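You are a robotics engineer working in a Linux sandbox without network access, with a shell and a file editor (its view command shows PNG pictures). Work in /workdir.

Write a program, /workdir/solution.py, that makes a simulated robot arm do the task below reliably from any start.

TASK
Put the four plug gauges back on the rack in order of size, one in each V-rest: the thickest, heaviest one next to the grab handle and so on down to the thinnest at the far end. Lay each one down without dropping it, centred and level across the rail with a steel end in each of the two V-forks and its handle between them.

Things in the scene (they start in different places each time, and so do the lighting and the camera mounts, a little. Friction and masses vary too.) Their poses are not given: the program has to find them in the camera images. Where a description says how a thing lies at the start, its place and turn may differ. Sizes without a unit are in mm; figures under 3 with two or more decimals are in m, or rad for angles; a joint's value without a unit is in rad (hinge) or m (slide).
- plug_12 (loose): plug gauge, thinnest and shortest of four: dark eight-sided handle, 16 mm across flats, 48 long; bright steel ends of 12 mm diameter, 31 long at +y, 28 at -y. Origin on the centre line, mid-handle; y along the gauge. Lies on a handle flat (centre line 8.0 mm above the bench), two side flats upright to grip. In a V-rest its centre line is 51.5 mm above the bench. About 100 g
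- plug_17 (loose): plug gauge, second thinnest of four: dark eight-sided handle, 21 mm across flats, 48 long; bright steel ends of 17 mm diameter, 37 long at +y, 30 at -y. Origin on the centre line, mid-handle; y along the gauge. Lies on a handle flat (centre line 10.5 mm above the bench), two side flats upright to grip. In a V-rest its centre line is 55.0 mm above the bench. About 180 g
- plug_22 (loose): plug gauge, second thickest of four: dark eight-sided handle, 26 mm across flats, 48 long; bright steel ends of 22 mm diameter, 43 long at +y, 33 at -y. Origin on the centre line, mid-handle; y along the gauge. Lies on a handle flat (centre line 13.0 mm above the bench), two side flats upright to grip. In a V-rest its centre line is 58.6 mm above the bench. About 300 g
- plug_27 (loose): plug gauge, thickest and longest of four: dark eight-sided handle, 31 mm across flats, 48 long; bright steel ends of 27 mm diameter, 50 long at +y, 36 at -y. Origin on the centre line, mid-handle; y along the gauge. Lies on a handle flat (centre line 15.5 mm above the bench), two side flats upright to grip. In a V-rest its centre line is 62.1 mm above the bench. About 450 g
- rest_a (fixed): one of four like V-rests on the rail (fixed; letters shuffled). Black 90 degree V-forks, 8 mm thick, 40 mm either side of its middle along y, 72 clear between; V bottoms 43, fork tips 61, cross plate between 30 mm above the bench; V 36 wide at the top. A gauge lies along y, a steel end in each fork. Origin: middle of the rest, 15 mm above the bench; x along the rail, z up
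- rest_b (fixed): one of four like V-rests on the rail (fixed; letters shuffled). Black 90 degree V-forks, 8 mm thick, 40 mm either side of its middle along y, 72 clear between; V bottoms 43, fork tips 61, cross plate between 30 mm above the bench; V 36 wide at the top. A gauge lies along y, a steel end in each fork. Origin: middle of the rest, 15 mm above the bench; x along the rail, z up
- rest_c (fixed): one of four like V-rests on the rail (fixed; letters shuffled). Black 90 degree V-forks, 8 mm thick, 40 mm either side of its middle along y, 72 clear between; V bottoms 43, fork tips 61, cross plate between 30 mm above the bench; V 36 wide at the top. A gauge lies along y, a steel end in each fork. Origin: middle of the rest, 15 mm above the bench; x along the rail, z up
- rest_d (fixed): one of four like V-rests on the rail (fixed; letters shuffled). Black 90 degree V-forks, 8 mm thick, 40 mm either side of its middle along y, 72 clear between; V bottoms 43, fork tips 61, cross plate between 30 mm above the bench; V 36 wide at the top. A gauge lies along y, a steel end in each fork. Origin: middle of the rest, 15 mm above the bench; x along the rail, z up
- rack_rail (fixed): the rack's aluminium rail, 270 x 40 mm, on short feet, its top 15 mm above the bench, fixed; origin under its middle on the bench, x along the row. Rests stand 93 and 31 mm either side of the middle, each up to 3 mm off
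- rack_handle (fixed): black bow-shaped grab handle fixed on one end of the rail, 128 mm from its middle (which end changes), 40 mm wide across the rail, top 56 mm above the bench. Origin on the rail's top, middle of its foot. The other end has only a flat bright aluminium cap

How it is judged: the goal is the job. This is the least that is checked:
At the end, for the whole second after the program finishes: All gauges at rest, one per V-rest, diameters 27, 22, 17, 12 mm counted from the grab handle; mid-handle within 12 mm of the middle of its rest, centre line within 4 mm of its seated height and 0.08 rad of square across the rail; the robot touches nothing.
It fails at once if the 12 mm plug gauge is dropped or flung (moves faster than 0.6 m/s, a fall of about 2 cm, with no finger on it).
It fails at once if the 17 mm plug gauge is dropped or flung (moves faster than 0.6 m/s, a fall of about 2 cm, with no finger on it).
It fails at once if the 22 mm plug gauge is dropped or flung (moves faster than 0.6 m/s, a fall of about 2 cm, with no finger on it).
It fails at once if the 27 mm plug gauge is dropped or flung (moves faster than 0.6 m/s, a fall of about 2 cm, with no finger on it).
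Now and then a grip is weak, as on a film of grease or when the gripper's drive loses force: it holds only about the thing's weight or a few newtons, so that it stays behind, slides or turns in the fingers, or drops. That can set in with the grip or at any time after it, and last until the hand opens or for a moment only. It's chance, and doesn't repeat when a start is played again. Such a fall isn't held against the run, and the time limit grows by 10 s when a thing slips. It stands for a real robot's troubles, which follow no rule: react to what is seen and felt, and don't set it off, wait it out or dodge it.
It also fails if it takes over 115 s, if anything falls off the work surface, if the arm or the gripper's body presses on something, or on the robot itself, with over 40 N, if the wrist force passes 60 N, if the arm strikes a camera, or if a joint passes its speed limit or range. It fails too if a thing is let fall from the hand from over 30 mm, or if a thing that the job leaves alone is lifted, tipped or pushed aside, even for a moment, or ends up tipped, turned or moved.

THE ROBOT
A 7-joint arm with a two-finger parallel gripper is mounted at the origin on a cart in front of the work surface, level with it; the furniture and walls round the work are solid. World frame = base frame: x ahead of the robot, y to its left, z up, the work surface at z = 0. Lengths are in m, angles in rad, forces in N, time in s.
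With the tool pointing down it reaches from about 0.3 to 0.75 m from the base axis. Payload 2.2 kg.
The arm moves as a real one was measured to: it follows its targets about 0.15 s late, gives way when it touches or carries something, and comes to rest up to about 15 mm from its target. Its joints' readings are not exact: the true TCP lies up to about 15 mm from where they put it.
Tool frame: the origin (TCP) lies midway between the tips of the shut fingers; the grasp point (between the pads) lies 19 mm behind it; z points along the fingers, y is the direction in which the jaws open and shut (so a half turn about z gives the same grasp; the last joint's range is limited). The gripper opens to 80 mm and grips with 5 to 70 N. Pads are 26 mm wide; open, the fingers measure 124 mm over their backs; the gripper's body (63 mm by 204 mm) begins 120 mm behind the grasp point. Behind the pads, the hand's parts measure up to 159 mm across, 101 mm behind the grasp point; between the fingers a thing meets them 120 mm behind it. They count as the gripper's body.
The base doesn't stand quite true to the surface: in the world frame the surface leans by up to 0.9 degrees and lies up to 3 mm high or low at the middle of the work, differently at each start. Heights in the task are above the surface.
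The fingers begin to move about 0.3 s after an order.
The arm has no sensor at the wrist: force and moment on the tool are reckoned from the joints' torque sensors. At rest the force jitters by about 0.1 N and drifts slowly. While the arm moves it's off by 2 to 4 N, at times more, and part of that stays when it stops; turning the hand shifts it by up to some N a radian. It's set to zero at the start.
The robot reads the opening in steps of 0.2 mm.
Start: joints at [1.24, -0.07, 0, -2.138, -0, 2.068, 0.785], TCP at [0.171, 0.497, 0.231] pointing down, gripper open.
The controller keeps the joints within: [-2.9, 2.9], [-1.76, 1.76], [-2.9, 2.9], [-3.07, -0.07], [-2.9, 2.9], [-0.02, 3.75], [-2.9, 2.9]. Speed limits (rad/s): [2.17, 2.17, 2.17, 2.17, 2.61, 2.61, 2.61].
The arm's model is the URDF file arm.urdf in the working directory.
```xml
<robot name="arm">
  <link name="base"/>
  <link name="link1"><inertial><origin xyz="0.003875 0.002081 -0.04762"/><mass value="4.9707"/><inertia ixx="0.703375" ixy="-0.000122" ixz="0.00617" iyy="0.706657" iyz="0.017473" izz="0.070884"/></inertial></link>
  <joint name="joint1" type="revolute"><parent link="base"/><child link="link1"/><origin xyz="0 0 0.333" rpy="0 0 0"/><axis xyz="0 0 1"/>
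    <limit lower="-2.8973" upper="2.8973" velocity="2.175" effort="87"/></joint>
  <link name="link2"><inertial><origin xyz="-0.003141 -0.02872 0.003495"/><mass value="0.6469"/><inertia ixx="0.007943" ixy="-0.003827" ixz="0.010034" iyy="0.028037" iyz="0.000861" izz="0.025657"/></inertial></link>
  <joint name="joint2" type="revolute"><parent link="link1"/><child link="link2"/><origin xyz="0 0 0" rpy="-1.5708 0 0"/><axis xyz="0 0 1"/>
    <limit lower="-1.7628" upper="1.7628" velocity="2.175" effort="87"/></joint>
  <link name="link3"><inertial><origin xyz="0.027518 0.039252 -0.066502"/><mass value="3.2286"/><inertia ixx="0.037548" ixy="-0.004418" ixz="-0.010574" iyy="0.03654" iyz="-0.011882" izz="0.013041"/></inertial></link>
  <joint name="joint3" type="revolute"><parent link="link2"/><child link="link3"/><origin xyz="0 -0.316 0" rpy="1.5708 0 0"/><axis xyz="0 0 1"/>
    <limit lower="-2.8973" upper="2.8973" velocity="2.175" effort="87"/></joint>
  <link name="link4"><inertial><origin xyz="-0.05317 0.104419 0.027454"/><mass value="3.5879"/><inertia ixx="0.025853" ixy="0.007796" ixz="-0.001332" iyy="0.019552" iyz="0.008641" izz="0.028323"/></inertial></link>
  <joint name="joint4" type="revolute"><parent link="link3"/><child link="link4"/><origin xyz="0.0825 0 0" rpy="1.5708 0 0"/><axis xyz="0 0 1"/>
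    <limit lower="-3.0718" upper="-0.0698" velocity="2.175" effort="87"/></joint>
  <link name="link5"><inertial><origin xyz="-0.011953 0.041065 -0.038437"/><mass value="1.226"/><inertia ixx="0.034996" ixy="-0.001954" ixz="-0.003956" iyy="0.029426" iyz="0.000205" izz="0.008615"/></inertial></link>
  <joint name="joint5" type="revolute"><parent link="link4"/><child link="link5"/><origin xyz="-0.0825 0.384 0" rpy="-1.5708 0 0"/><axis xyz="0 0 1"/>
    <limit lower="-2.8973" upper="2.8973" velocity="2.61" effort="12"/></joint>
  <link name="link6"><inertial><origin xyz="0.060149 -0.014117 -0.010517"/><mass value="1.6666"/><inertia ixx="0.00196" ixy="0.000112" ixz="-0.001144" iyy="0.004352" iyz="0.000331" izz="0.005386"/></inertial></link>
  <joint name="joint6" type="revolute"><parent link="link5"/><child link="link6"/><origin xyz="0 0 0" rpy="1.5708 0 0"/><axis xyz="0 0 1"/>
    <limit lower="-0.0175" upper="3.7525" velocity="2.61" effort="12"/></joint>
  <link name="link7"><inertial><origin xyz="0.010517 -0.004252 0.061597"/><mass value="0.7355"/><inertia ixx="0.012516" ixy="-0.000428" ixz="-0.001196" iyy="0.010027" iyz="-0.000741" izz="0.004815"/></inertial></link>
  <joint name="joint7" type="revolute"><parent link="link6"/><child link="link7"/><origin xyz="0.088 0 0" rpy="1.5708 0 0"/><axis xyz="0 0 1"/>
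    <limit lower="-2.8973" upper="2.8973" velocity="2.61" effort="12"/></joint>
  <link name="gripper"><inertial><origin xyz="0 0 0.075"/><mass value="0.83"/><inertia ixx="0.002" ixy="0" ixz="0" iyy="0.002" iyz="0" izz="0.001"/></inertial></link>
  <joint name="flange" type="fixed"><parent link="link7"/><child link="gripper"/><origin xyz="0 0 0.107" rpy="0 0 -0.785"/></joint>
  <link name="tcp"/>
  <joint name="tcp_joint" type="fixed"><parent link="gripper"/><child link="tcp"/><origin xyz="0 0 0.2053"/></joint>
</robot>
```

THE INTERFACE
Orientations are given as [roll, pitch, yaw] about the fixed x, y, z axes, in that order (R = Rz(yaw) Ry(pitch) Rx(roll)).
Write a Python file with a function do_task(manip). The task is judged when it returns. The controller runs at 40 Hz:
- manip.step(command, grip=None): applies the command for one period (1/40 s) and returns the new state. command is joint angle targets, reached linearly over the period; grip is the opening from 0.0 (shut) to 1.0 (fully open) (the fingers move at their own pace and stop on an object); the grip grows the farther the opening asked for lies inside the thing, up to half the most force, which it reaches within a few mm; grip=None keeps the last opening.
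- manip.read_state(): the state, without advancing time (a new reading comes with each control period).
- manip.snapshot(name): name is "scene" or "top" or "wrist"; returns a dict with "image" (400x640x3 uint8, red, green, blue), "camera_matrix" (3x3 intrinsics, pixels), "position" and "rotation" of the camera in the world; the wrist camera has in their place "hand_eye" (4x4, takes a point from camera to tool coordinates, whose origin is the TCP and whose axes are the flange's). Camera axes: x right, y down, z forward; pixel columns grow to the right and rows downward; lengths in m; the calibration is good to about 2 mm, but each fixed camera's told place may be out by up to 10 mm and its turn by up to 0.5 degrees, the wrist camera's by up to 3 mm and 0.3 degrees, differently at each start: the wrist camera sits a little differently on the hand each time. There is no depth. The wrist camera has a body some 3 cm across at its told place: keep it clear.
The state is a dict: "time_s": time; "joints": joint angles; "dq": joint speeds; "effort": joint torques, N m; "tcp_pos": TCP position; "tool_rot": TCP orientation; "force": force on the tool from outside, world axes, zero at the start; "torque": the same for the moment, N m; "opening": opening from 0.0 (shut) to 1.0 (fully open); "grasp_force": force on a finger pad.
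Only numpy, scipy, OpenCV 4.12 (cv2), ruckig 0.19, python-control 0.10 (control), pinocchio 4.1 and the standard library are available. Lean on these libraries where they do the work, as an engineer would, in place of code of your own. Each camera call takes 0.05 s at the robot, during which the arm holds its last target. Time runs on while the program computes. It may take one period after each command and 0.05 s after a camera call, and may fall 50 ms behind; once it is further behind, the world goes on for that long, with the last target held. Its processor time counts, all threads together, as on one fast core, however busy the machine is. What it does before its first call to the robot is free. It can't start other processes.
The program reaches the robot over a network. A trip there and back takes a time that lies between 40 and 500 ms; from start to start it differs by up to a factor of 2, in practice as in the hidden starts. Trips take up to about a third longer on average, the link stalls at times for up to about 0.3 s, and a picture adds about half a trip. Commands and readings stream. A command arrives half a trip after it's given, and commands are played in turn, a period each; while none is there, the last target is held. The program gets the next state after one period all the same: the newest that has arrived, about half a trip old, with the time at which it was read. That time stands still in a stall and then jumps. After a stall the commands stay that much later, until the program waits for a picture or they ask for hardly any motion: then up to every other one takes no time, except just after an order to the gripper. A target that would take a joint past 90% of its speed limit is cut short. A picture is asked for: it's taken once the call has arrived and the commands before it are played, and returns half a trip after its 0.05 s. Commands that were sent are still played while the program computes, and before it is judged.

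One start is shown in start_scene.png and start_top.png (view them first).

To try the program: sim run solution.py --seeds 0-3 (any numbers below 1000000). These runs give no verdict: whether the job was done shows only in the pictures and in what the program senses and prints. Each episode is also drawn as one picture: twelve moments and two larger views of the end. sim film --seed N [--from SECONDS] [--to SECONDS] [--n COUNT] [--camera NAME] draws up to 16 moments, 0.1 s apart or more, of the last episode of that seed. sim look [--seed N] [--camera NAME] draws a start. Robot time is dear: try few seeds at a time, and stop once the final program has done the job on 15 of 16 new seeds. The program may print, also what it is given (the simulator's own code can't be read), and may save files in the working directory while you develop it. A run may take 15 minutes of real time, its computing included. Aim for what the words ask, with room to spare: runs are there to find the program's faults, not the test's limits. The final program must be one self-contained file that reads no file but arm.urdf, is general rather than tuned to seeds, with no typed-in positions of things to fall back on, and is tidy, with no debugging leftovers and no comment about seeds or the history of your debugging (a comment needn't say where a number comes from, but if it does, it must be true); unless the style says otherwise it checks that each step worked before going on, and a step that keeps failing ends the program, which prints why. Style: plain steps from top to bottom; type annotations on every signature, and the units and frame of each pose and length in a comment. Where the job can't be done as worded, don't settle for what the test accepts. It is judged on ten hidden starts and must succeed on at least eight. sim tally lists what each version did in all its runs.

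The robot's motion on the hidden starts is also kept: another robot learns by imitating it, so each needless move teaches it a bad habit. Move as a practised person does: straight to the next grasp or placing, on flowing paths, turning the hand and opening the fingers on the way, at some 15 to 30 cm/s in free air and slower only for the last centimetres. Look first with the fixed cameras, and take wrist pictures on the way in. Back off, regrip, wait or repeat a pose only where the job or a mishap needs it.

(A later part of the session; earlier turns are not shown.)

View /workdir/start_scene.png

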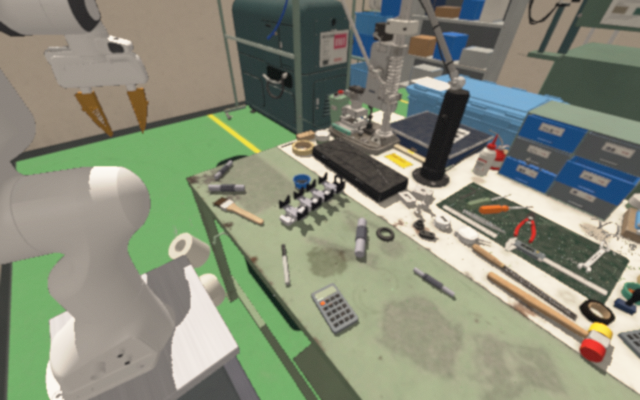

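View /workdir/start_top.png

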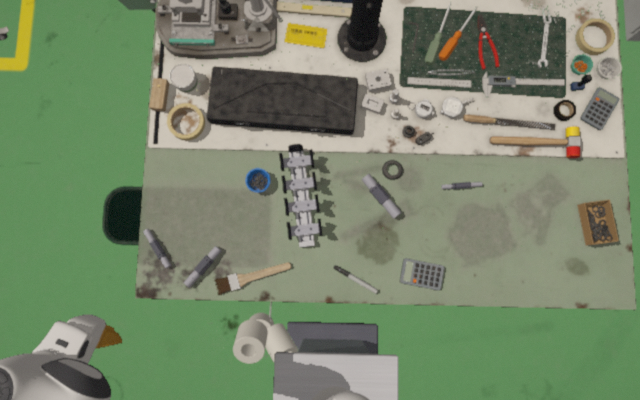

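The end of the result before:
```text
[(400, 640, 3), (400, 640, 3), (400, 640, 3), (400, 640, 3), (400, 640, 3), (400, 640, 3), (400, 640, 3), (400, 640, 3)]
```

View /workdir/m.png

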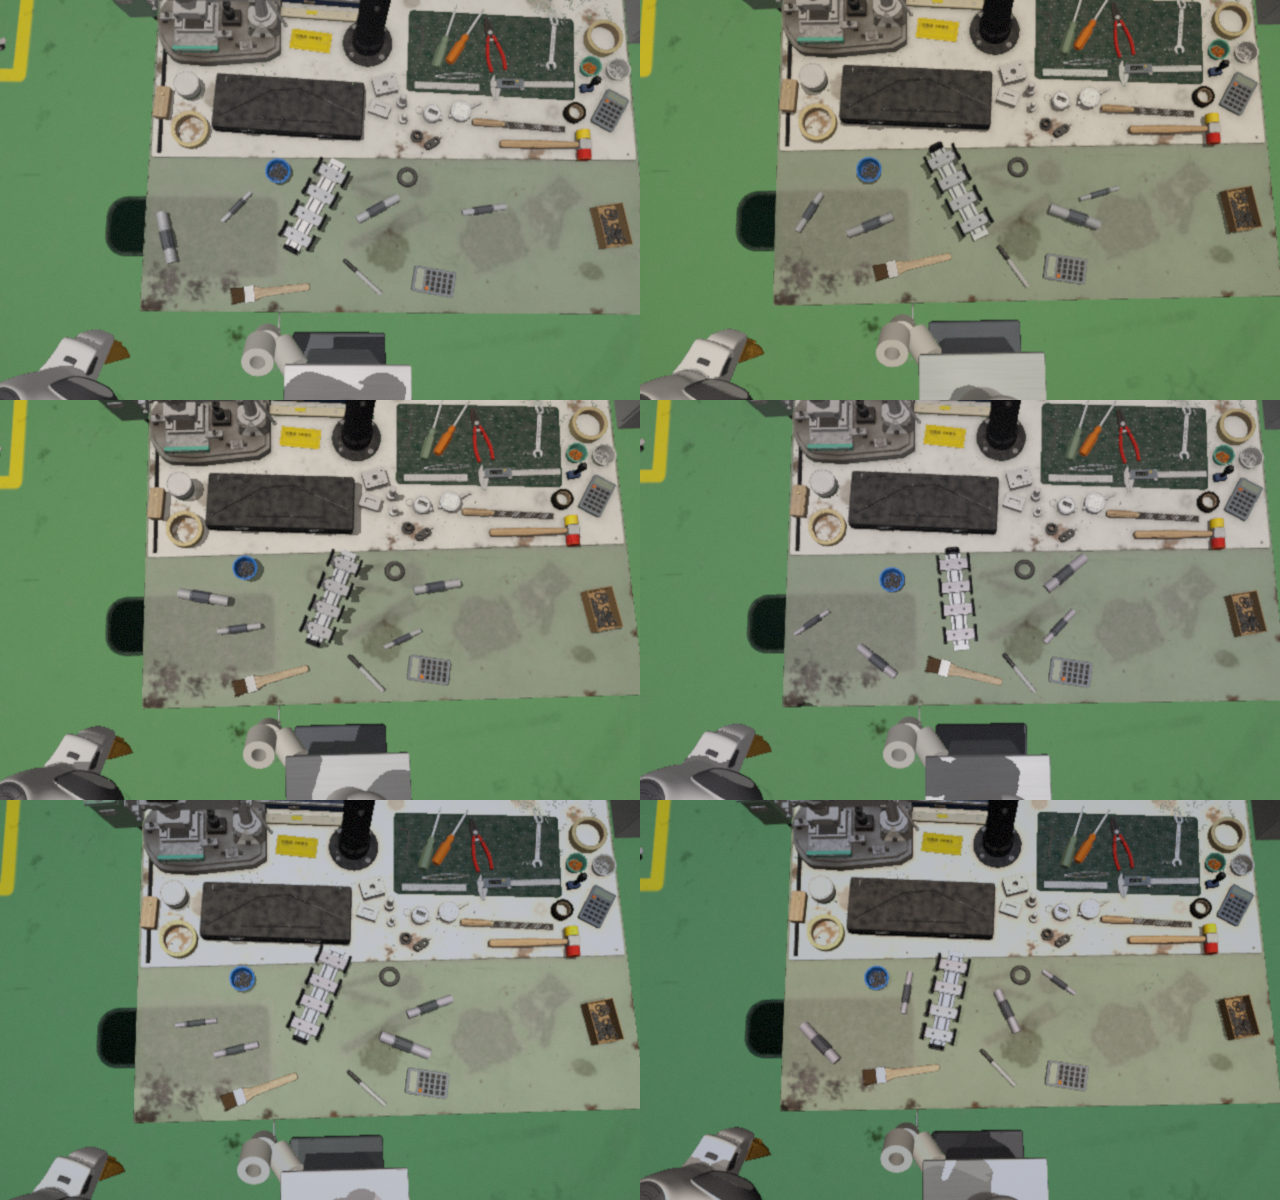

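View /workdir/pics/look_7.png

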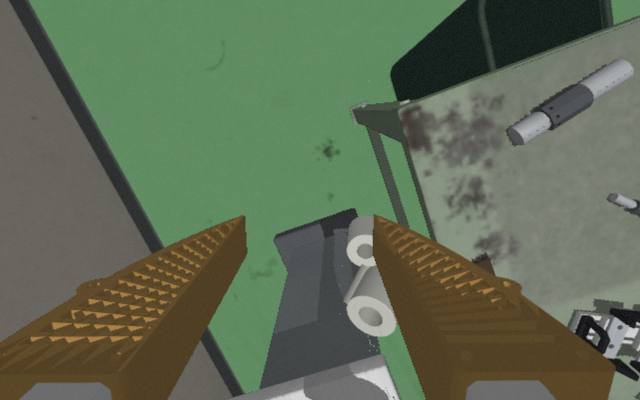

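```bash
cd /workdir; mkdir -p data; cat > probe.py <<'E'
import pickle, time, os, numpy as np
def do_task(manip):
    d={'state':manip.read_state()}
    for n in ('top','scene','wrist'):
        d[n]=manip.snapshot(n); print(n, manip.read_state()['time_s'])
    k=len([f for f in os.listdir('data') if f.startswith('s')])
    pickle.dump(d,open(f'data/s{int(time.time()*1000)%10**8}.pkl','wb'))
    np.set_printoptions(precision=4,suppress=True)
    print(d['state'])
    for n in ('top','scene','wrist'): print(n,{k:v for k,v in d[n].items() if k!='image'})
E
time sim run probe.py --seeds 0-1; ls data pics
```

```text
seed 0: ran (1.78 s)
  peaks (forces smoothed over 0.04 s; joint_speed as a share of its limit): {'wrist_N': 0.06, 'joint_speed': 0.0}
  printed:
    top 0.125
    scene 0.25
    wrist 0.4583
    {'time_s': 0.0, 'joints': array([ 1.24  , -0.0709,  0.    , -2.1401, -0.    ,  2.068 ,  0.785 ]), 'dq': array([-0.0022, -0.0015, -0.0018,  0.0001,  0.0013,  0.0037,  0.0004]), 'effort': array([ -0.1089, -28.0234,  -0.1472,  22.9025,   0.561 ,   2.4468,
             0.0987]), 'tcp_pos': array([0.1703, 0.4958, 0.2306]), 'tool_rot': array([3.1416, 0.0012, 1.24  ]), 'force': array([0., 0., 0.]), 'torque': array([-0.0017, -0.0011, -0.0026]), 'grasp_force': 0.0, 'opening': 1.0004347826086957}
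    top {'camera_matrix': array([[515.0356,   0.    , 323.8113],
           [  0.    , 515.0356, 205.0182],
           [  0.    ,   0.    ,   1.    ]]), 'position': array([0.3529, 0.0529, 1.3473]), 'rotation': array([-2.9872,  0.0065, -1.571 ])}
    scene {'camera_matrix': array([[274.4203,   0.    , 317.2636],
           [  0.    , 274.4203, 201.3235],
           [  0.    ,   0.    ,   1.    ]]), 'position': array([ 0.1147, -0.4755,  0.5692]), 'rotation': array([-2.2454,  0.035 , -0.7115])}
    wrist {'camera_matrix': array([[309.0112,   0.    , 323.0592],
           [  0.    , 309.0112, 192.7784],
           [  0.    ,   0.    ,   1.    ]]), 'hand_eye': array([[-0.0002, -0.971 , -0.2391,  0.07  ],
           [ 1.    , -0.0003,  0.0003,  0.0107],
           [-0.0004, -0.2391,  0.971 , -0.1857],
           [ 0.    ,  0.    ,  0.    ,  1.    ]])}
seed 1: ran (1.66 s)
  peaks (forces smoothed over 0.04 s; joint_speed as a share of its limit): {'wrist_N': 0.04, 'joint_speed': 0.0}
  printed:
    top 0.0917
    scene 0.2083
    wrist 0.3333
    {'time_s': 0.0, 'joints': array([ 1.24  , -0.0709,  0.    , -2.1401,  0.    ,  2.068 ,  0.785 ]), 'dq': array([-0.0019,  0.0001,  0.0024,  0.002 ,  0.0014,  0.0015,  0.001 ]), 'effort': array([ -0.3569, -27.6604,  -0.3974,  23.0232,   0.5844,   2.4863,
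             0.0985]), 'tcp_pos': array([0.1703, 0.4958, 0.2306]), 'tool_rot': array([-3.1416,  0.0012,  1.24  ]), 'force': array([0., 0., 0.]), 'torque': array([ 0.0025, -0.0058,  0.0017]), 'grasp_force': 0.0, 'opening': 1.0004347826086957}
    top {'camera_matrix': array([[515.0356,   0.    , 323.8113],
           [  0.    , 515.0356, 205.0182],
           [  0.    ,   0.    ,   1.    ]]), 'position': array([0.364 , 0.0561, 1.339 ]), 'rotation': array([-3.0235, -0.0026, -1.5898])}
    scene {'camera_matrix': array([[274.4203,   0.    , 317.2636],
           [  0.    , 274.4203, 201.3235],
           [  0.    ,   0.    ,   1.    ]]), 'position': array([ 0.1395, -0.4507,  0.5749]), 'rotation': array([-2.2522,  0.0126, -0.7082])}
    wrist {'camera_matrix': array([[309.0112,   0.    , 323.0592],
           [  0.    , 309.0112, 192.7784],
           [  0.    ,   0.    ,   1.    ]]), 'hand_eye': array([[-0.0002, -0.971 , -0.2391,  0.07  ],
           [ 1.    , -0.0003,  0.0003,  0.0107],
           [-0.0004, -0.2391,  0.971 , -0.1857],
           [ 0.    ,  0.    ,  0.    ,  1.    ]])}
2 run
data:
s14565123.pkl
s14565170.pkl

pics:
look_1.png
look_2.png
look_3.png
look_4.png
look_5.png
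look_6.png
look_7.png
look_8.png

real	0m5.820s
user	0m0.032s
sys	0m0.008s
```

```bash
cd /workdir; rm data/*; sed -i '/print(d\[/d;/for n in.*print(n,{/d' probe.py; sed -i "s/; print(n, manip.read_state()\['time_s'\])/; print(n, round(manip.read_state()['time_s'],2),end=' ')/" probe.py; for s in $(seq 0 15); do sim run probe.py --seeds $s | grep top; mv data/s*.pkl data/start$s.pk_; rename 2>/dev/null; mv data/start$s.pk_ data/a$s.pkl; done; ls data
python -c "
import cv2,numpy as np,pickle
im=[pickle.load(open(f'data/a{i}.pkl','rb'))['top']['image'][120:330,120:560,::-1] for i in range(16)]
cv2.imwrite('m.png',np.vstack([np.hstack(im[i:i+3]) for i in (0,3,6,9,12)]))
im=[cv2.resize(pickle.load(open(f'data/a{i}.pkl','rb'))['top']['image'][130:310,130:530,::-1],None,fx=4,fy=4,interpolation=cv2.INTER_CUBIC) for i in range(2)]
cv2.imwrite('m2.png',np.vstack(im))
"
```

View /workdir/m.png

View /workdir/m2.png

```text
    top 0.12 scene 0.25 wrist 0.46 
    top 0.09 scene 0.21 wrist 0.33 
    top 0.21 scene 0.33 wrist 0.45 
    top 0.09 scene 0.22 wrist 0.33 
    top 0.12 scene 0.3 wrist 0.47 
    top 0.12 scene 0.48 wrist 0.67 
    top 0.12 scene 0.3 wrist 0.47 
    top 0.13 scene 0.29 wrist 0.46 
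    top 0.12 scene 0.28 wrist 0.41 
    top 0.13 scene 0.3 wrist 0.47 
    top 0.11 scene 0.24 wrist 0.38 
    top 0.11 scene 0.23 wrist 0.36 
    top 0.11 scene 0.28 wrist 0.42 
    top 0.12 scene 0.28 wrist 0.42 
    top 0.1 scene 0.25 wrist 0.38 
    top 0.11 scene 0.24 wrist 0.38 
a0.pkl
a1.pkl
a10.pkl
a11.pkl
a12.pkl
a13.pkl
a14.pkl
a15.pkl
a2.pkl
a3.pkl
a4.pkl
a5.pkl
a6.pkl
a7.pkl
a8.pkl
a9.pkl
```

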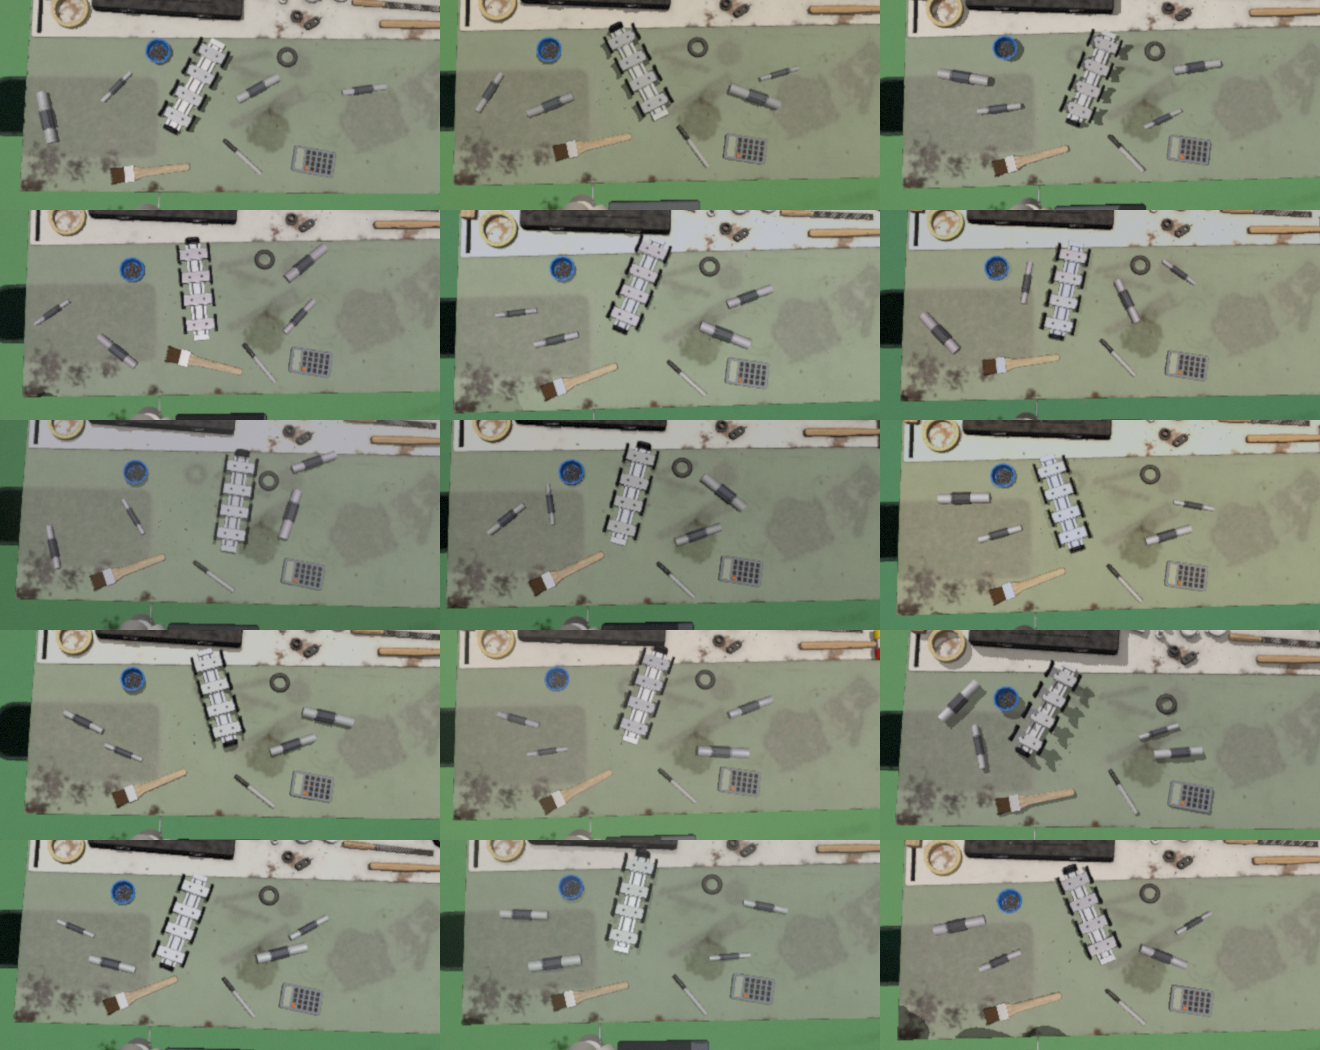

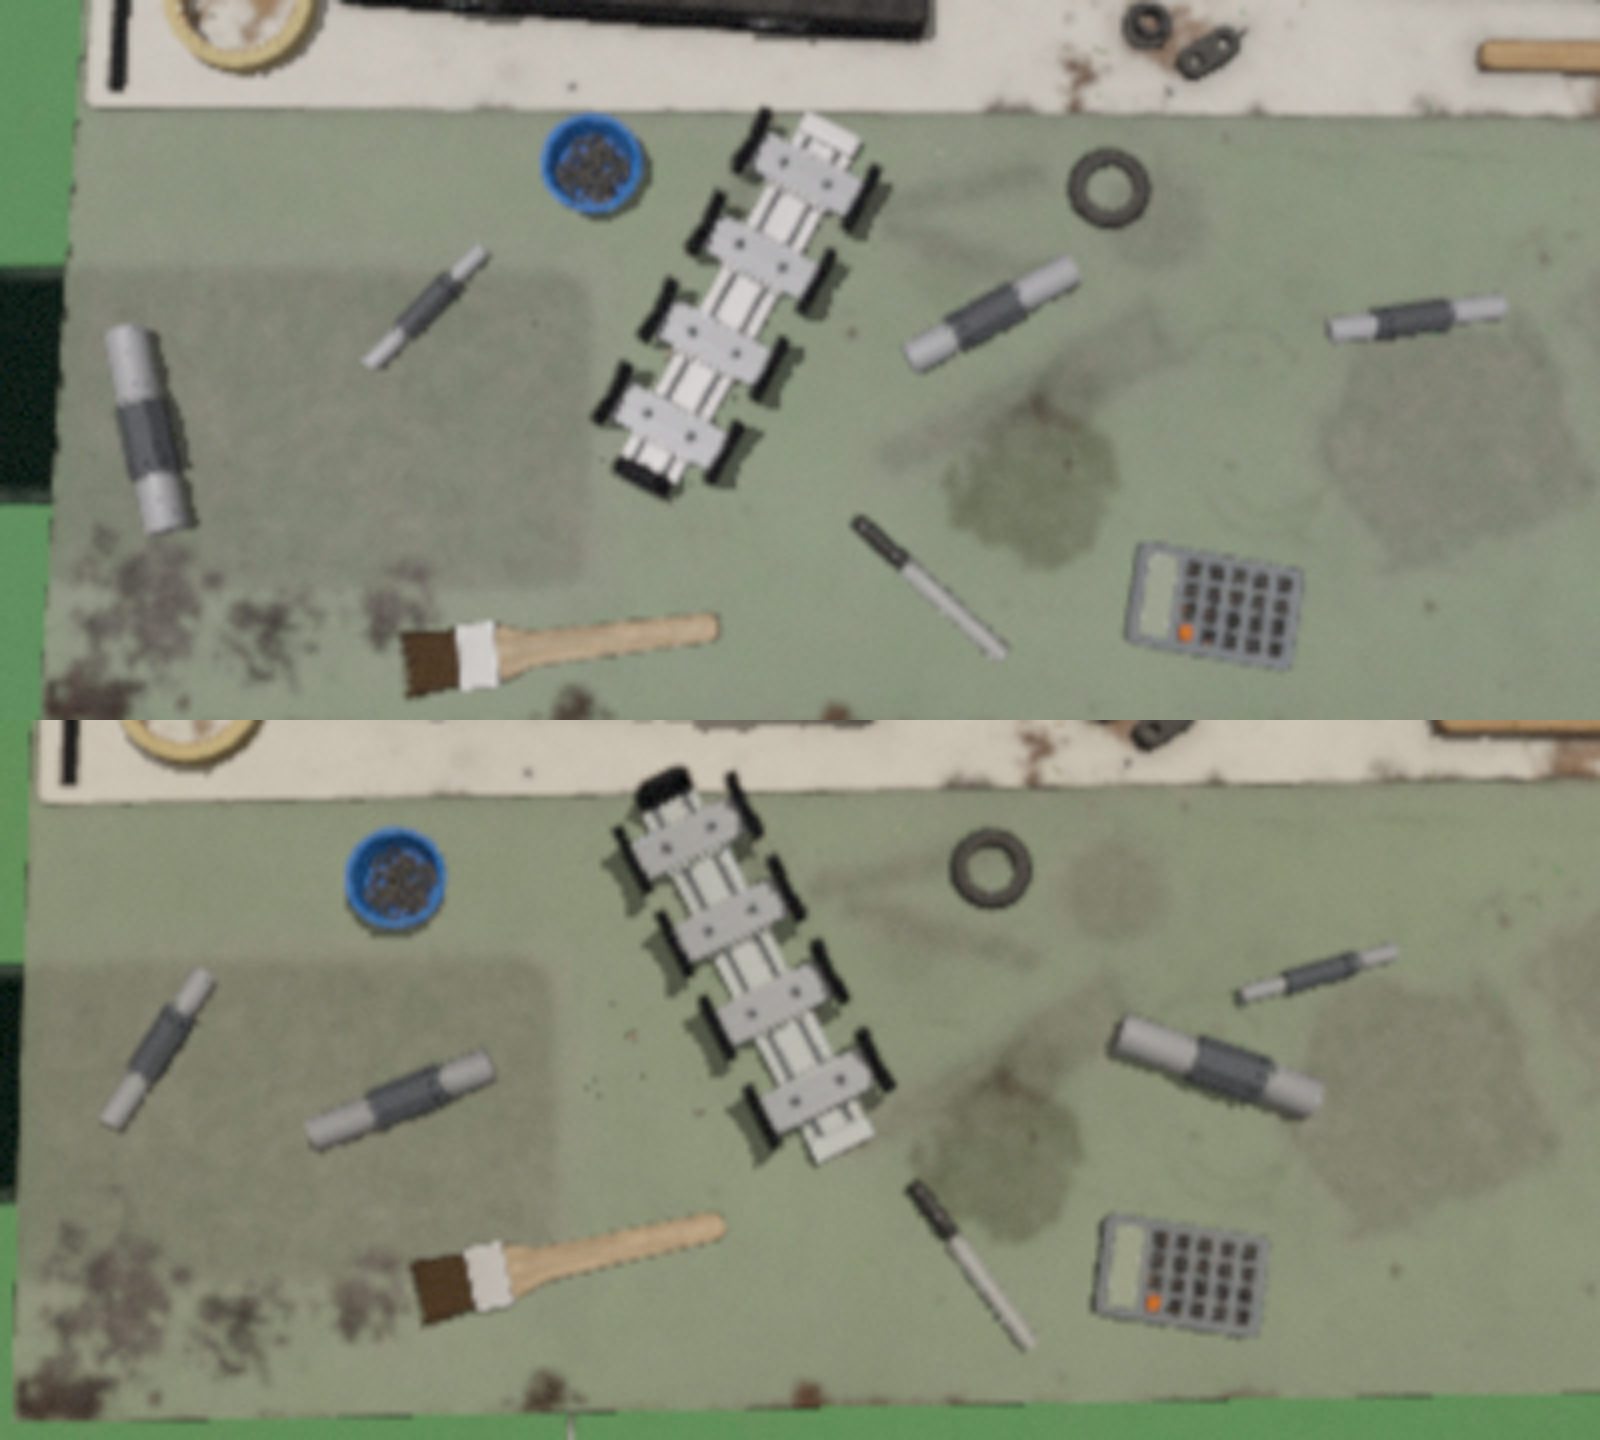

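```bash
cd /workdir; cat > vis0.py <<'E'
import numpy as np, cv2, pickle, time
from scipy.spatial.transform import Rotation as Rot
def cam(s):
    T=np.eye(4); T[:3,:3]=Rot.from_euler('xyz',s['rotation']).as_matrix(); T[:3,3]=s['position']; return T
def rect(s,z=0.012,res=0.002,x0=0.2,x1=0.85,y0=-0.7,y1=0.6):
    T=np.linalg.inv(cam(s)); P=s['camera_matrix']@T[:3]
    A=np.array([[0,-res,x1],[-res,0,y1],[0,0,z],[0,0,1]])
    return cv2.warpPerspective(s['image'],P@A,(int((y1-y0)/res),int((x1-x0)/res)),flags=cv2.INTER_LINEAR|cv2.WARP_INVERSE_MAP)
if __name__=='__main__':
    ims=[rect(pickle.load(open(f'data/a{i}.pkl','rb'))['top']) for i in range(16)]
    m=np.min(ims,0); 
    for im in (m,):
        for x in np.arange(.3,.81,.1): cv2.line(im,(0,int((.85-x)/.002)),(650,int((.85-x)/.002)),(255,0,0))
        for y in np.arange(-.6,.6,.1): cv2.line(im,(int((.6-y)/.002),0),(int((.6-y)/.002),325),(255,255,0) if abs(y)<.01 else (255,0,0))
    cv2.imwrite('m.png',cv2.resize(m[...,::-1],None,fx=2,fy=2))
    w=[pickle.load(open(f'data/a{i}.pkl','rb'))['wrist']['image'][...,::-1] for i in range(16)]
    cv2.imwrite('m2.png',np.vstack([cv2.resize(w[i][195:275,190:430],None,fx=5,fy=5,interpolation=cv2.INTER_NEAREST) for i in range(3)]))
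E
python vis0.py
```

View /workdir/m.png

View /workdir/m2.png

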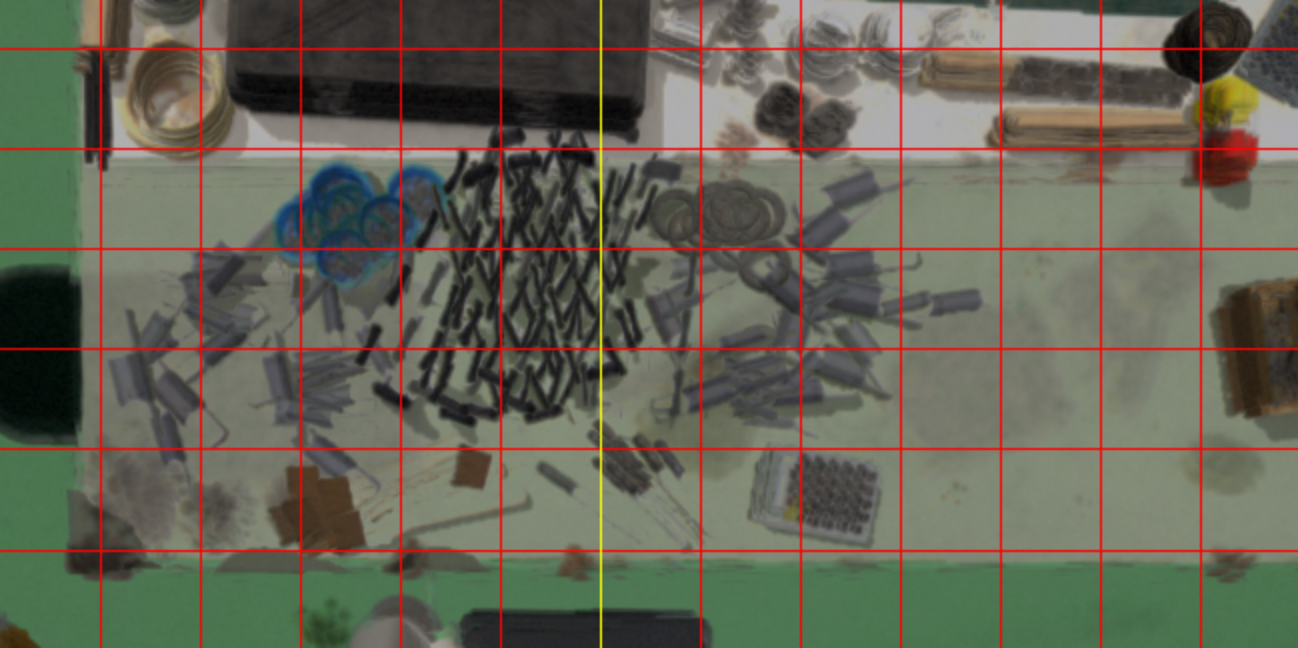

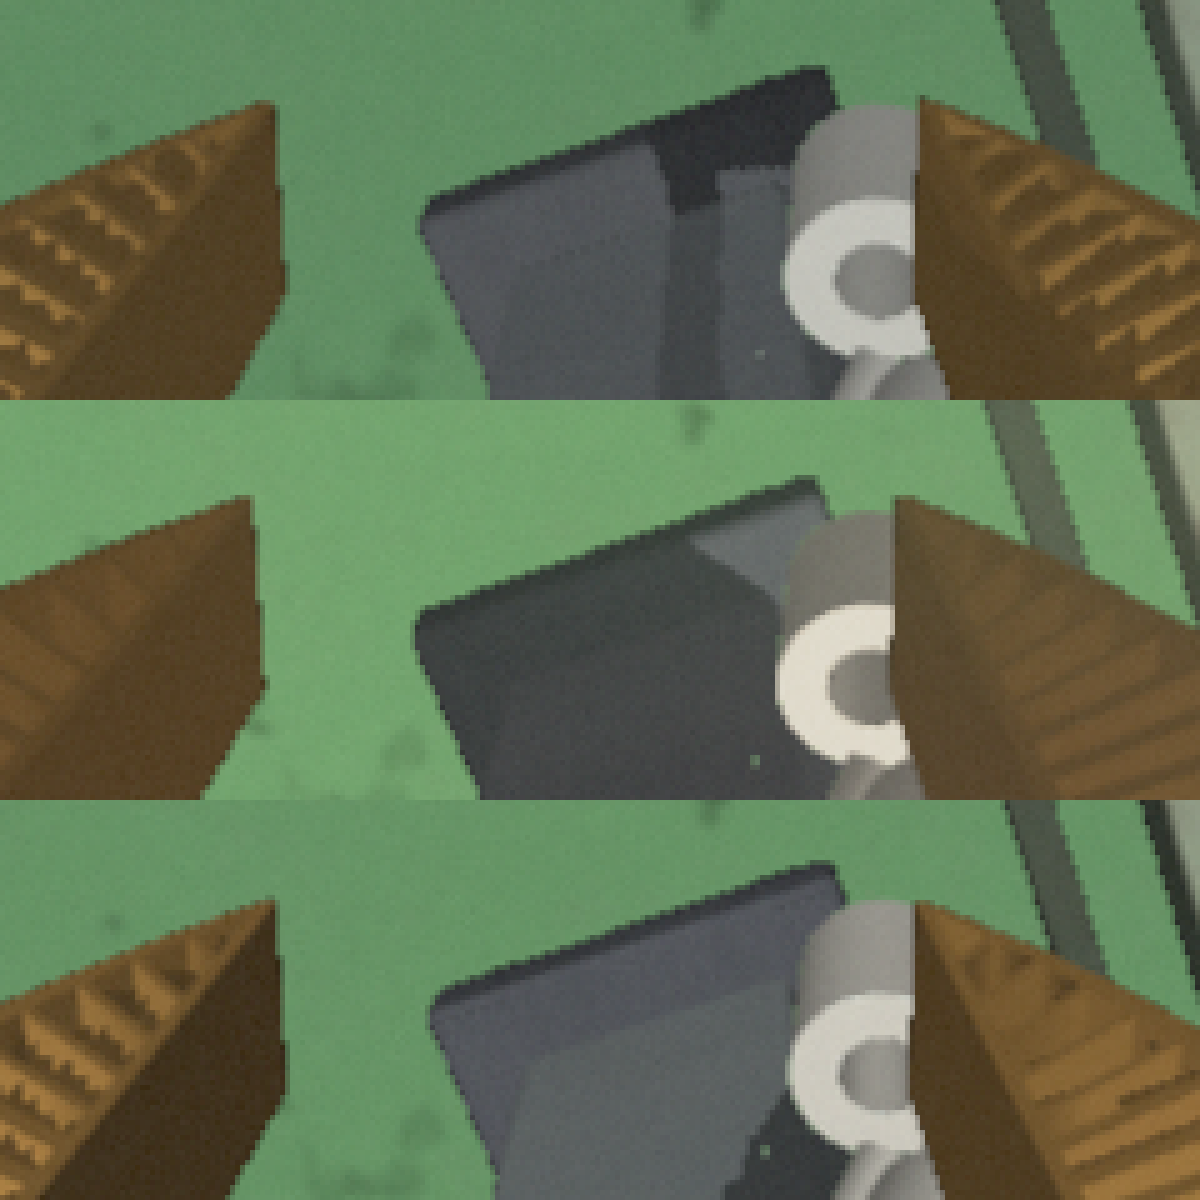

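```bash
cd /workdir; cat > vis1.py <<'E'
import numpy as np, cv2, pickle, time
from vis0 import cam
def pose(x,y,z,yaw):
    c,s=np.cos(yaw),np.sin(yaw); return np.array([[c,-s,0,x],[s,c,0,y],[0,0,1,z],[0,0,0,1.]])
def plan(img,P,T,nx,ny,res):
    A=np.array([[res,0,-res*nx],[0,res,-res*ny],[0,0,0],[0,0,1]])
    return cv2.warpPerspective(img,P@T@A,(2*nx+1,2*ny+1),flags=cv2.INTER_LINEAR|cv2.WARP_INVERSE_MAP,borderMode=cv2.BORDER_REPLICATE)
def sweep(L,P,centre,reach,res,yaws,score):
    n=int((reach+0.15)/res); out=[]
    for yaw in yaws:
        T=pose(*centre,yaw); im=plan(L,P,T,n,n,res); m=int(reach/res); cache={}
        def patch(x,y,w,h):
            if (w,h) not in cache: cache[w,h]=cv2.blur(im,(int(w/res/2)*2+1,int(h/res/2)*2+1))
            i,j=n+round(y/res),n+round(x/res)
            return cache[w,h][i-m:i+m+1,j-m:j+m+1]
        s=score(patch)
        pk=(s==cv2.dilate(s,np.ones((9,9))))&(s>0.05)
        i,j=np.nonzero(pk)
        p=(T@np.array([(j-m)*res,(i-m)*res,0*i,1+0*i])).T
        out.append(np.c_[s[i,j],p[:,:2],np.full(len(i),yaw)])
    o=np.vstack(out); return o[np.argsort(-o[:,0])]
def gscore(p):
    h=np.maximum(p(0,-.012,.008,.018),p(0,.012,.008,.018))
    ends=np.minimum(p(0,-.039,.008,.018),p(0,.039,.008,.018))
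    sides=np.minimum(p(-.024,0,.008,.04),p(.024,0,.008,.04))
    return np.minimum(ends-h,1.5*(sides-h))
def rscore(p):
    c=[p(x,0,.02,.05)-np.maximum(p(x,.04,.03,.006),p(x,-.04,.03,.006)) for x in (-.093,-.031,.031,.093)]
    return np.minimum(np.minimum(c[0],c[1]),np.minimum(c[2],c[3]))+sum(c)/4
if __name__=='__main__':
  cv2.setNumThreads(1); ims=[]
  for k in range(16):
    s=pickle.load(open(f'data/a{k}.pkl','rb'))['top']; P=s['camera_matrix']@np.linalg.inv(cam(s))[:3]
    L=np.log(s['image'].astype(np.float32).mean(2)+15)
    t=time.time()
    r=sweep(L,P,(.5,0,.048),.32,.004,np.radians(np.arange(0,180,4)),rscore); t1=time.time()
    g=sweep(L,P,(.5,0,.018),.55,.003,np.radians(np.arange(0,180,10)),gscore); t2=time.time()
    rr=np.hypot(g[:,1],g[:,2]); g=g[(rr>.28)&(rr<.8)&(g[:,1]>.25)]
    sel=[]
    for c in g[:400]:
        if all(np.hypot(*(c-o)[1:3])>.025 for o in sel): sel.append(c)
    print(k,np.round(r[0],3),round(r[np.hypot(*(r-r[0])[:,1:3].T)>.03][0,0],2),np.round([c[0] for c in sel[:8]],2),round(t1-t,2),round(t2-t1,2))
    im=s['image'].copy()
    for n,c in enumerate(sel[:7]):
        u=P@[c[1],c[2],.018,1]; cv2.putText(im,str(n),tuple((u[:2]/u[2]).astype(int)),0,.5,(255,0,0))
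    ims.append(im[100:330,120:560,::-1])
  cv2.imwrite('m.png',np.vstack([np.hstack(ims[i:i+4]) for i in (0,4,8,12)]))
E
python vis1.py
```

View /workdir/m.png

```text
0 [2.654 0.559 0.086 2.653] 1.15 [0.95 0.83 0.81 0.78 0.75 0.73 0.72 0.71] 0.06 0.09
1 [2.022 0.551 0.062 0.419] 0.95 [1.32 0.89 0.86 0.83 0.83 0.8  0.71 0.7 ] 0.06 0.09
2 [2.276 0.561 0.03  2.723] 1.04 [1.   0.89 0.87 0.79 0.78 0.77 0.76 0.75] 0.06 0.09
3 [2.052 0.556 0.064 0.07 ] 0.8 [1.27 0.87 0.73 0.73 0.66 0.66 0.6  0.58] 0.06 0.08
4 [2.491 0.585 0.054 2.723] 1.03 [1.13 1.09 0.89 0.77 0.75 0.73 0.7  0.68] 0.06 0.09
5 [2.316 0.557 0.094 2.932] 0.98 [1.13 1.09 0.8  0.79 0.78 0.75 0.74 0.71] 0.06 0.09
6 [ 1.542  0.55  -0.043  3.002] 0.69 [0.67 0.65 0.63 0.61 0.53 0.5  0.46 0.45] 0.06 0.09
7 [2.106 0.571 0.059 2.862] 0.84 [1.29 1.   0.87 0.78 0.76 0.71 0.69 0.69] 0.06 0.08
8 [2.056 0.553 0.09  0.279] 0.85 [1.13 1.07 0.83 0.73 0.72 0.71 0.7  0.69] 0.06 0.08
9 [2.717 0.595 0.031 0.279] 1.0 [1.01 0.97 0.95 0.79 0.73 0.72 0.67 0.67] 0.06 0.08
10 [1.864 0.602 0.023 2.793] 0.65 [0.72 0.69 0.65 0.58 0.53 0.52 0.51 0.5 ] 0.06 0.09
11 [2.253 0.57  0.149 2.653] 1.01 [1.06 0.96 0.93 0.92 0.92 0.89 0.87 0.87] 0.06 0.09
12 [2.034 0.55  0.101 2.793] 1.07 [1.11 1.06 0.86 0.81 0.8  0.77 0.74 0.73] 0.06 0.08
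13 [1.469 0.601 0.089 2.932] 0.65 [0.65 0.63 0.62 0.62 0.59 0.54 0.49 0.49] 0.06 0.08
14 [2.285 0.585 0.048 0.349] 0.86 [1.28 0.77 0.75 0.75 0.72 0.71 0.7  0.69] 0.06 0.08
15 [1.513 0.568 0.114 2.723] 0.63 [0.66 0.6  0.6  0.6  0.6  0.56 0.52 0.52] 0.06 0.08
```

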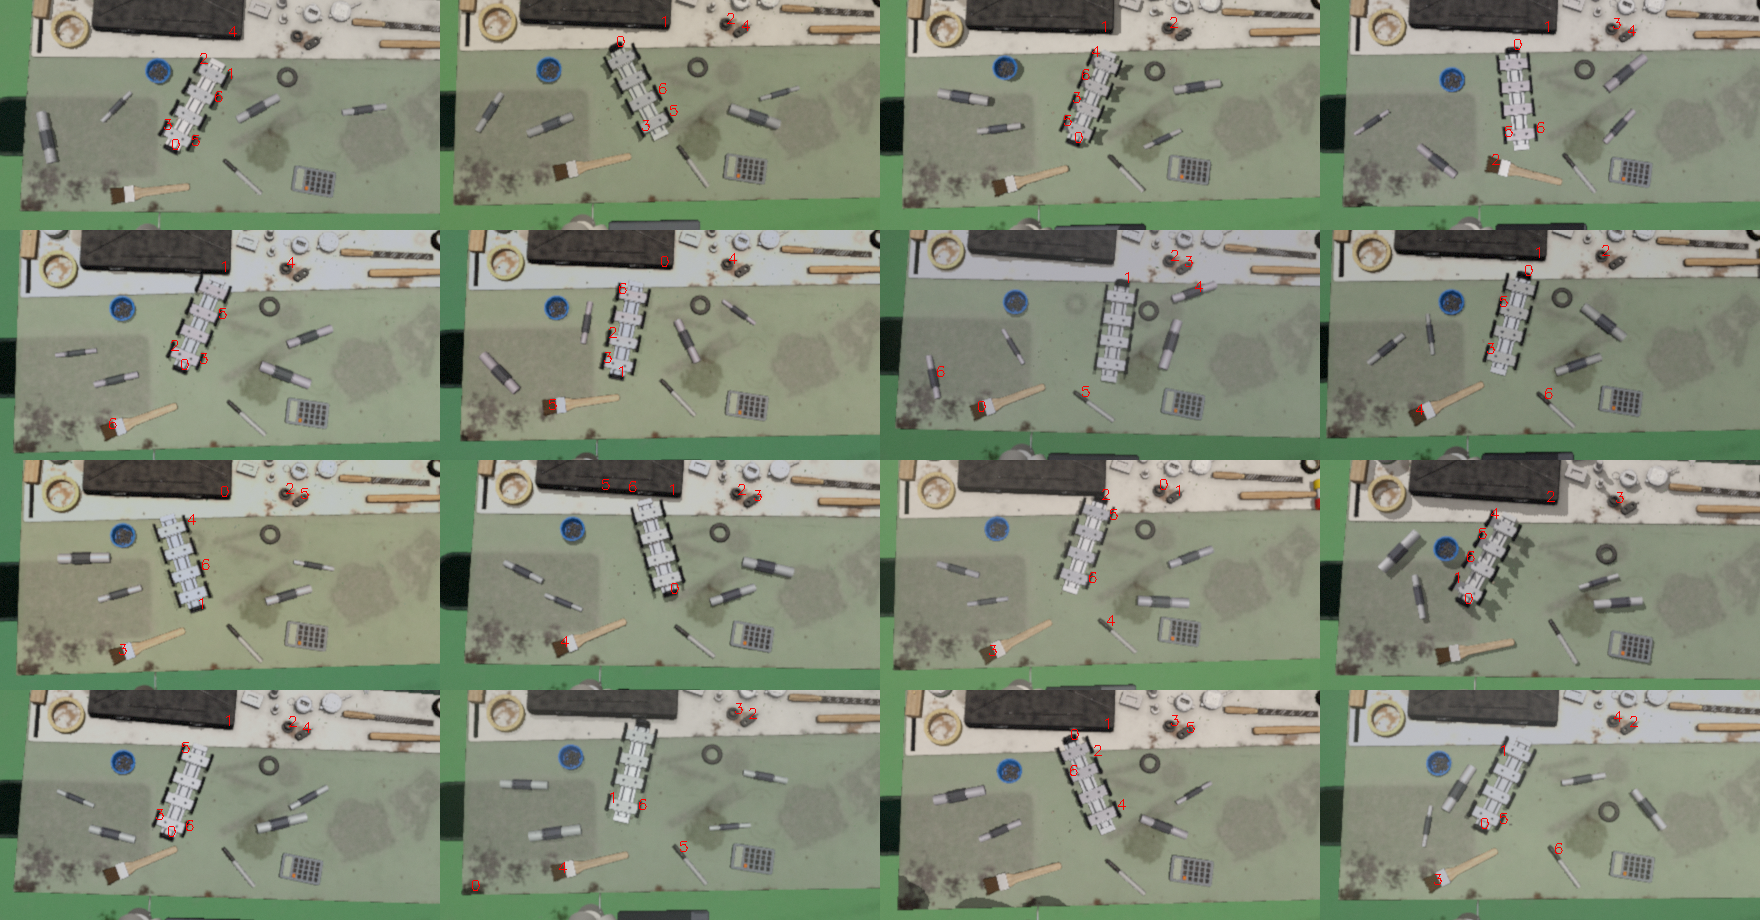

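```bash
cd /workdir; cat > vis2.py <<'E'
from vis1 import *
G={12:(.012,.016,.031,.028),17:(.017,.021,.037,.030),22:(.022,.026,.043,.033),27:(.027,.031,.050,.036)}
def feat(img):
    l=np.log(img.astype(np.float32)+15); return cv2.merge([l.mean(2),4*(l[...,2]-l[...,1])])
def templ(d,a,lp,lm,res):
    y=np.arange(-round(.086/res),round(.086/res)+1)[:,None]*res; x=np.arange(-round(.026/res),round(.026/res)+1)[None]*res
    s=lambda v:np.clip(v/max(res,.004)+.5,0,1)
    h=s(a/2-abs(x))*s(.024-abs(y)); e=s(d/2-abs(x))*s(abs(y)-.024)*s(.024+lp-y)*s(.024+lm+y)
    return np.dstack([.2*e-.5*h,.45*e+.55*h]).astype(np.float32)
def match(F,P,centre,yaws,ts,reach,res,peaks=False):
    out=[]; m=round(reach/res)
    for yaw in yaws:
        T=pose(*centre,yaw); im=plan(F,P,T,m+ts[0].shape[1]//2,m+ts[0].shape[0]//2,res)
        for k,t in enumerate(ts):
            s=cv2.matchTemplate(im,t,cv2.TM_CCOEFF_NORMED)
            i,j=np.nonzero((s==cv2.dilate(s,np.ones((9,9))))&(s>.3)) if peaks else [np.array([v]) for v in np.unravel_index(s.argmax(),s.shape)]
            p=(T@np.array([(j-m)*res,(i-m)*res,0*i,1+0*i])).T
            out.append(np.c_[s[i,j],p[:,:2],np.full(len(i),yaw),np.full(len(i),k)])
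    o=np.vstack(out); return o[np.argsort(-o[:,0])]
def detect(s):
    P=s['camera_matrix']@np.linalg.inv(cam(s))[:3]; F=feat(s['image'])
    g=match(F,P,(.5,0,.015),np.radians(np.arange(0,180,10)),[templ(.018,.022,.036,.036,.004)],.55,.004,True)
    rr=np.hypot(g[:,1],g[:,2]); g=g[(rr>.28)&(rr<.8)&(g[:,1]>.25)]
    sel=[]
    for c in g[:200]:
        if all(np.hypot(*(c-o)[1:3])>.025 for o in sel): sel.append(c)
    ts=[templ(*v,.0015) for v in G.values()]; out=[]
    for c in sel[:7]:
        o=match(F,P,(c[1],c[2],.015),[c[3]+a+b for a in np.radians([-6,-3,0,3,6]) for b in (0,np.pi)],ts,.006,.0015)
        out.append((c[0],[o[o[:,4]==k][0] for k in range(4)]))
    return out
if __name__=='__main__':
  cv2.setNumThreads(1)
  for k in range(16):
    s=pickle.load(open(f'data/a{k}.pkl','rb'))['top']; t=time.time(); o=detect(s); print(k,round(time.time()-t,2))
    for c,f in o[:6]: print('   ',round(c,2),np.round([v[0] for v in f],2),np.round(f[0][1:4],3))
E
python vis2.py
```

```text
0 0.66
    0.89 [0.86 0.93 0.87 0.77] [ 0.549 -0.354  3.316]
    0.87 [0.72 0.86 0.93 0.87] [ 0.55  -0.076  3.665]
    0.83 [0.87 0.86 0.77 0.68] [0.558 0.289 0.82 ]
    0.61 [0.52 0.6  0.7  0.79] [0.474 0.464 4.992]
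    0.61 [0.71 0.65 0.57 0.52] [ 0.403 -0.006  2.391]
    0.53 [0.48 0.53 0.55 0.56] [ 0.727 -0.227  3.944]
1 0.64
    0.89 [0.82 0.91 0.87 0.77] [0.514 0.448 0.995]
    0.86 [0.71 0.84 0.91 0.85] [0.475 0.287 0.349]
    0.77 [0.89 0.81 0.69 0.58] [ 0.547 -0.304  0.227]
    0.71 [0.57 0.67 0.78 0.85] [ 0.48  -0.241  2.793]
    0.54 [0.5  0.54 0.56 0.56] [ 0.714 -0.209  3.892]
    0.5 [0.46 0.5  0.51 0.51] [ 0.376 -0.212  6.109]
2 0.65
    0.85 [0.73 0.85 0.91 0.84] [ 0.586 -0.249  0.122]
    0.85 [0.82 0.9  0.83 0.73] [0.489 0.281 3.264]
    0.77 [0.88 0.81 0.71 0.61] [ 0.449 -0.152  3.543]
    0.73 [0.59 0.7  0.81 0.86] [0.577 0.384 2.967]
    0.55 [0.49 0.54 0.57 0.58] [ 0.73  -0.225  3.944]
    0.53 [0.54 0.55 0.55 0.54] [0.665 0.279 4.294]
3 0.65
    0.87 [0.86 0.92 0.84 0.72] [ 0.478 -0.201  3.962]
    0.85 [0.7  0.83 0.89 0.84] [0.395 0.271 5.637]
    0.78 [0.62 0.75 0.86 0.9 ] [ 0.622 -0.222  3.787]
    0.74 [0.77 0.76 0.69 0.62] [0.502 0.442 0.646]
    0.57 [0.65 0.6  0.54 0.5 ] [ 0.392 -0.068  2.269]
    0.54 [0.49 0.54 0.56 0.57] [ 0.724 -0.232  3.84 ]
4 0.65
    0.91 [0.83 0.91 0.85 0.73] [0.452 0.273 3.368]
    0.86 [0.7  0.84 0.89 0.81] [ 0.546 -0.23   3.491]
    0.79 [0.92 0.85 0.72 0.62] [0.525 0.374 3.211]
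    0.71 [0.55 0.68 0.81 0.87] [ 0.448 -0.157  2.74 ]
    0.59 [0.69 0.63 0.56 0.51] [ 0.373 -0.029  2.339]
    0.51 [0.47 0.51 0.52 0.52] [ 0.373 -0.221  6.109]
5 0.65
    0.87 [0.87 0.92 0.83 0.71] [0.584 0.199 4.538]
    0.82 [0.9  0.86 0.75 0.65] [ 0.603 -0.209  5.585]
    0.8 [0.69 0.82 0.88 0.79] [ 0.535 -0.064  1.972]
    0.73 [0.6  0.71 0.84 0.91] [0.458 0.422 2.321]
    0.6 [0.7  0.63 0.57 0.52] [ 0.413 -0.011  2.321]
    0.49 [0.47 0.5  0.52 0.52] [ 0.38  -0.224  6.109]
6 0.66
    0.85 [0.81 0.89 0.85 0.74] [0.413 0.433 5.009]
    0.82 [0.93 0.86 0.73 0.63] [0.5   0.227 5.288]
    0.74 [0.59 0.72 0.84 0.9 ] [ 0.527 -0.192  1.326]
    0.71 [0.59 0.69 0.74 0.71] [ 0.658 -0.252  0.297]
    0.55 [0.65 0.59 0.53 0.48] [0.373 0.043 2.566]
    0.51 [0.46 0.51 0.52 0.51] [ 0.385 -0.232  6.109]
7 0.67
    0.89 [0.82 0.9  0.86 0.76] [0.506 0.379 0.698]
    0.83 [0.69 0.82 0.87 0.81] [ 0.457 -0.109  0.297]
    0.81 [0.91 0.85 0.75 0.66] [0.544 0.269 1.693]
    0.71 [0.59 0.69 0.79 0.86] [ 0.559 -0.184  5.585]
    0.6 [0.7  0.64 0.57 0.52] [ 0.372 -0.022  2.374]
    0.53 [0.49 0.53 0.55 0.56] [ 0.727 -0.223  3.944]
8 0.67
    0.88 [0.85 0.93 0.86 0.74] [0.482 0.262 3.421]
    0.82 [0.93 0.86 0.73 0.61] [ 0.543 -0.253  2.915]
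    0.8 [0.7  0.84 0.89 0.81] [ 0.465 -0.181  0.279]
    0.74 [0.59 0.71 0.83 0.9 ] [0.577 0.362 3.142]
    0.6 [0.7  0.63 0.56 0.51] [ 0.377 -0.036  2.269]
    0.5 [0.47 0.5  0.52 0.52] [ 0.381 -0.231  6.109]
9 0.69
    0.89 [0.86 0.93 0.86 0.75] [0.537 0.392 2.723]
    0.83 [0.93 0.86 0.75 0.64] [0.454 0.279 2.793]
    0.82 [0.69 0.82 0.88 0.82] [ 0.475 -0.163  3.491]
    0.73 [0.6  0.7  0.81 0.87] [ 0.55  -0.253  6.056]
    0.61 [0.7  0.64 0.57 0.52] [ 0.382 -0.033  2.496]
    0.53 [0.49 0.53 0.56 0.57] [ 0.732 -0.22   3.944]
10 0.6
    0.89 [0.83 0.91 0.86 0.75] [0.541 0.37  2.845]
    0.86 [0.7  0.83 0.89 0.81] [ 0.555 -0.252  0.349]
    0.83 [0.93 0.87 0.74 0.62] [0.453 0.288 3.264]
    0.68 [0.54 0.67 0.79 0.84] [ 0.437 -0.17   3.089]
    0.57 [0.66 0.61 0.54 0.5 ] [ 0.382 -0.021  2.391]
    0.54 [0.49 0.53 0.55 0.56] [ 0.72  -0.219  3.892]
11 0.63
    0.81 [0.78 0.85 0.81 0.72] [0.473 0.322 1.798]
    0.76 [0.81 0.79 0.71 0.63] [ 0.513 -0.14   3.438]
    0.76 [0.67 0.79 0.84 0.78] [ 0.457 -0.198  0.105]
    0.68 [0.57 0.66 0.76 0.83] [0.578 0.377 4.014]
    0.62 [0.71 0.65 0.58 0.53] [ 0.393 -0.026  2.147]
    0.55 [0.53 0.55 0.54 0.54] [ 0.6   -0.157  3.56 ]
12 0.61
    0.87 [0.76 0.89 0.94 0.86] [0.44  0.291 2.915]
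    0.85 [0.95 0.87 0.75 0.65] [0.531 0.389 2.793]
    0.81 [0.82 0.85 0.77 0.68] [ 0.548 -0.233  3.665]
    0.72 [0.59 0.71 0.83 0.87] [ 0.473 -0.156  3.438]
    0.59 [0.69 0.63 0.56 0.52] [ 0.392 -0.021  2.269]
    0.52 [0.48 0.53 0.55 0.56] [ 0.722 -0.217  3.892]
13 0.61
    0.89 [0.85 0.92 0.86 0.74] [ 0.579 -0.255  2.915]
    0.82 [0.72 0.85 0.91 0.86] [0.574 0.383 3.089]
    0.77 [0.62 0.75 0.86 0.92] [0.444 0.303 3.264]
    0.74 [0.85 0.8  0.68 0.58] [ 0.45  -0.159  3.194]
    0.58 [0.66 0.61 0.54 0.5 ] [ 0.387 -0.027  2.269]
    0.51 [0.46 0.5  0.53 0.55] [ 0.732 -0.22   3.944]
14 0.6
    0.93 [0.87 0.95 0.9  0.78] [0.47  0.28  3.543]
    0.85 [0.7  0.84 0.91 0.84] [ 0.474 -0.141  2.74 ]
    0.81 [0.92 0.84 0.72 0.62] [ 0.56  -0.227  3.665]
    0.76 [0.6  0.73 0.85 0.93] [0.562 0.393 3.368]
    0.59 [0.7  0.63 0.56 0.51] [ 0.376 -0.011  2.391]
    0.53 [0.48 0.53 0.56 0.57] [ 0.724 -0.211  3.892]
15 0.66
    0.91 [0.84 0.92 0.85 0.73] [ 0.585 -0.093  3.316]
    0.85 [0.92 0.88 0.77 0.67] [0.468 0.31  1.449]
    0.78 [0.66 0.79 0.85 0.81] [ 0.509 -0.257  2.217]
    0.76 [0.6  0.72 0.84 0.92] [0.559 0.23  4.189]
    0.56 [0.64 0.59 0.53 0.49] [ 0.394 -0.017  2.217]
    0.51 [0.51 0.51 0.5  0.49] [ 0.504 -0.175  4.992]
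```

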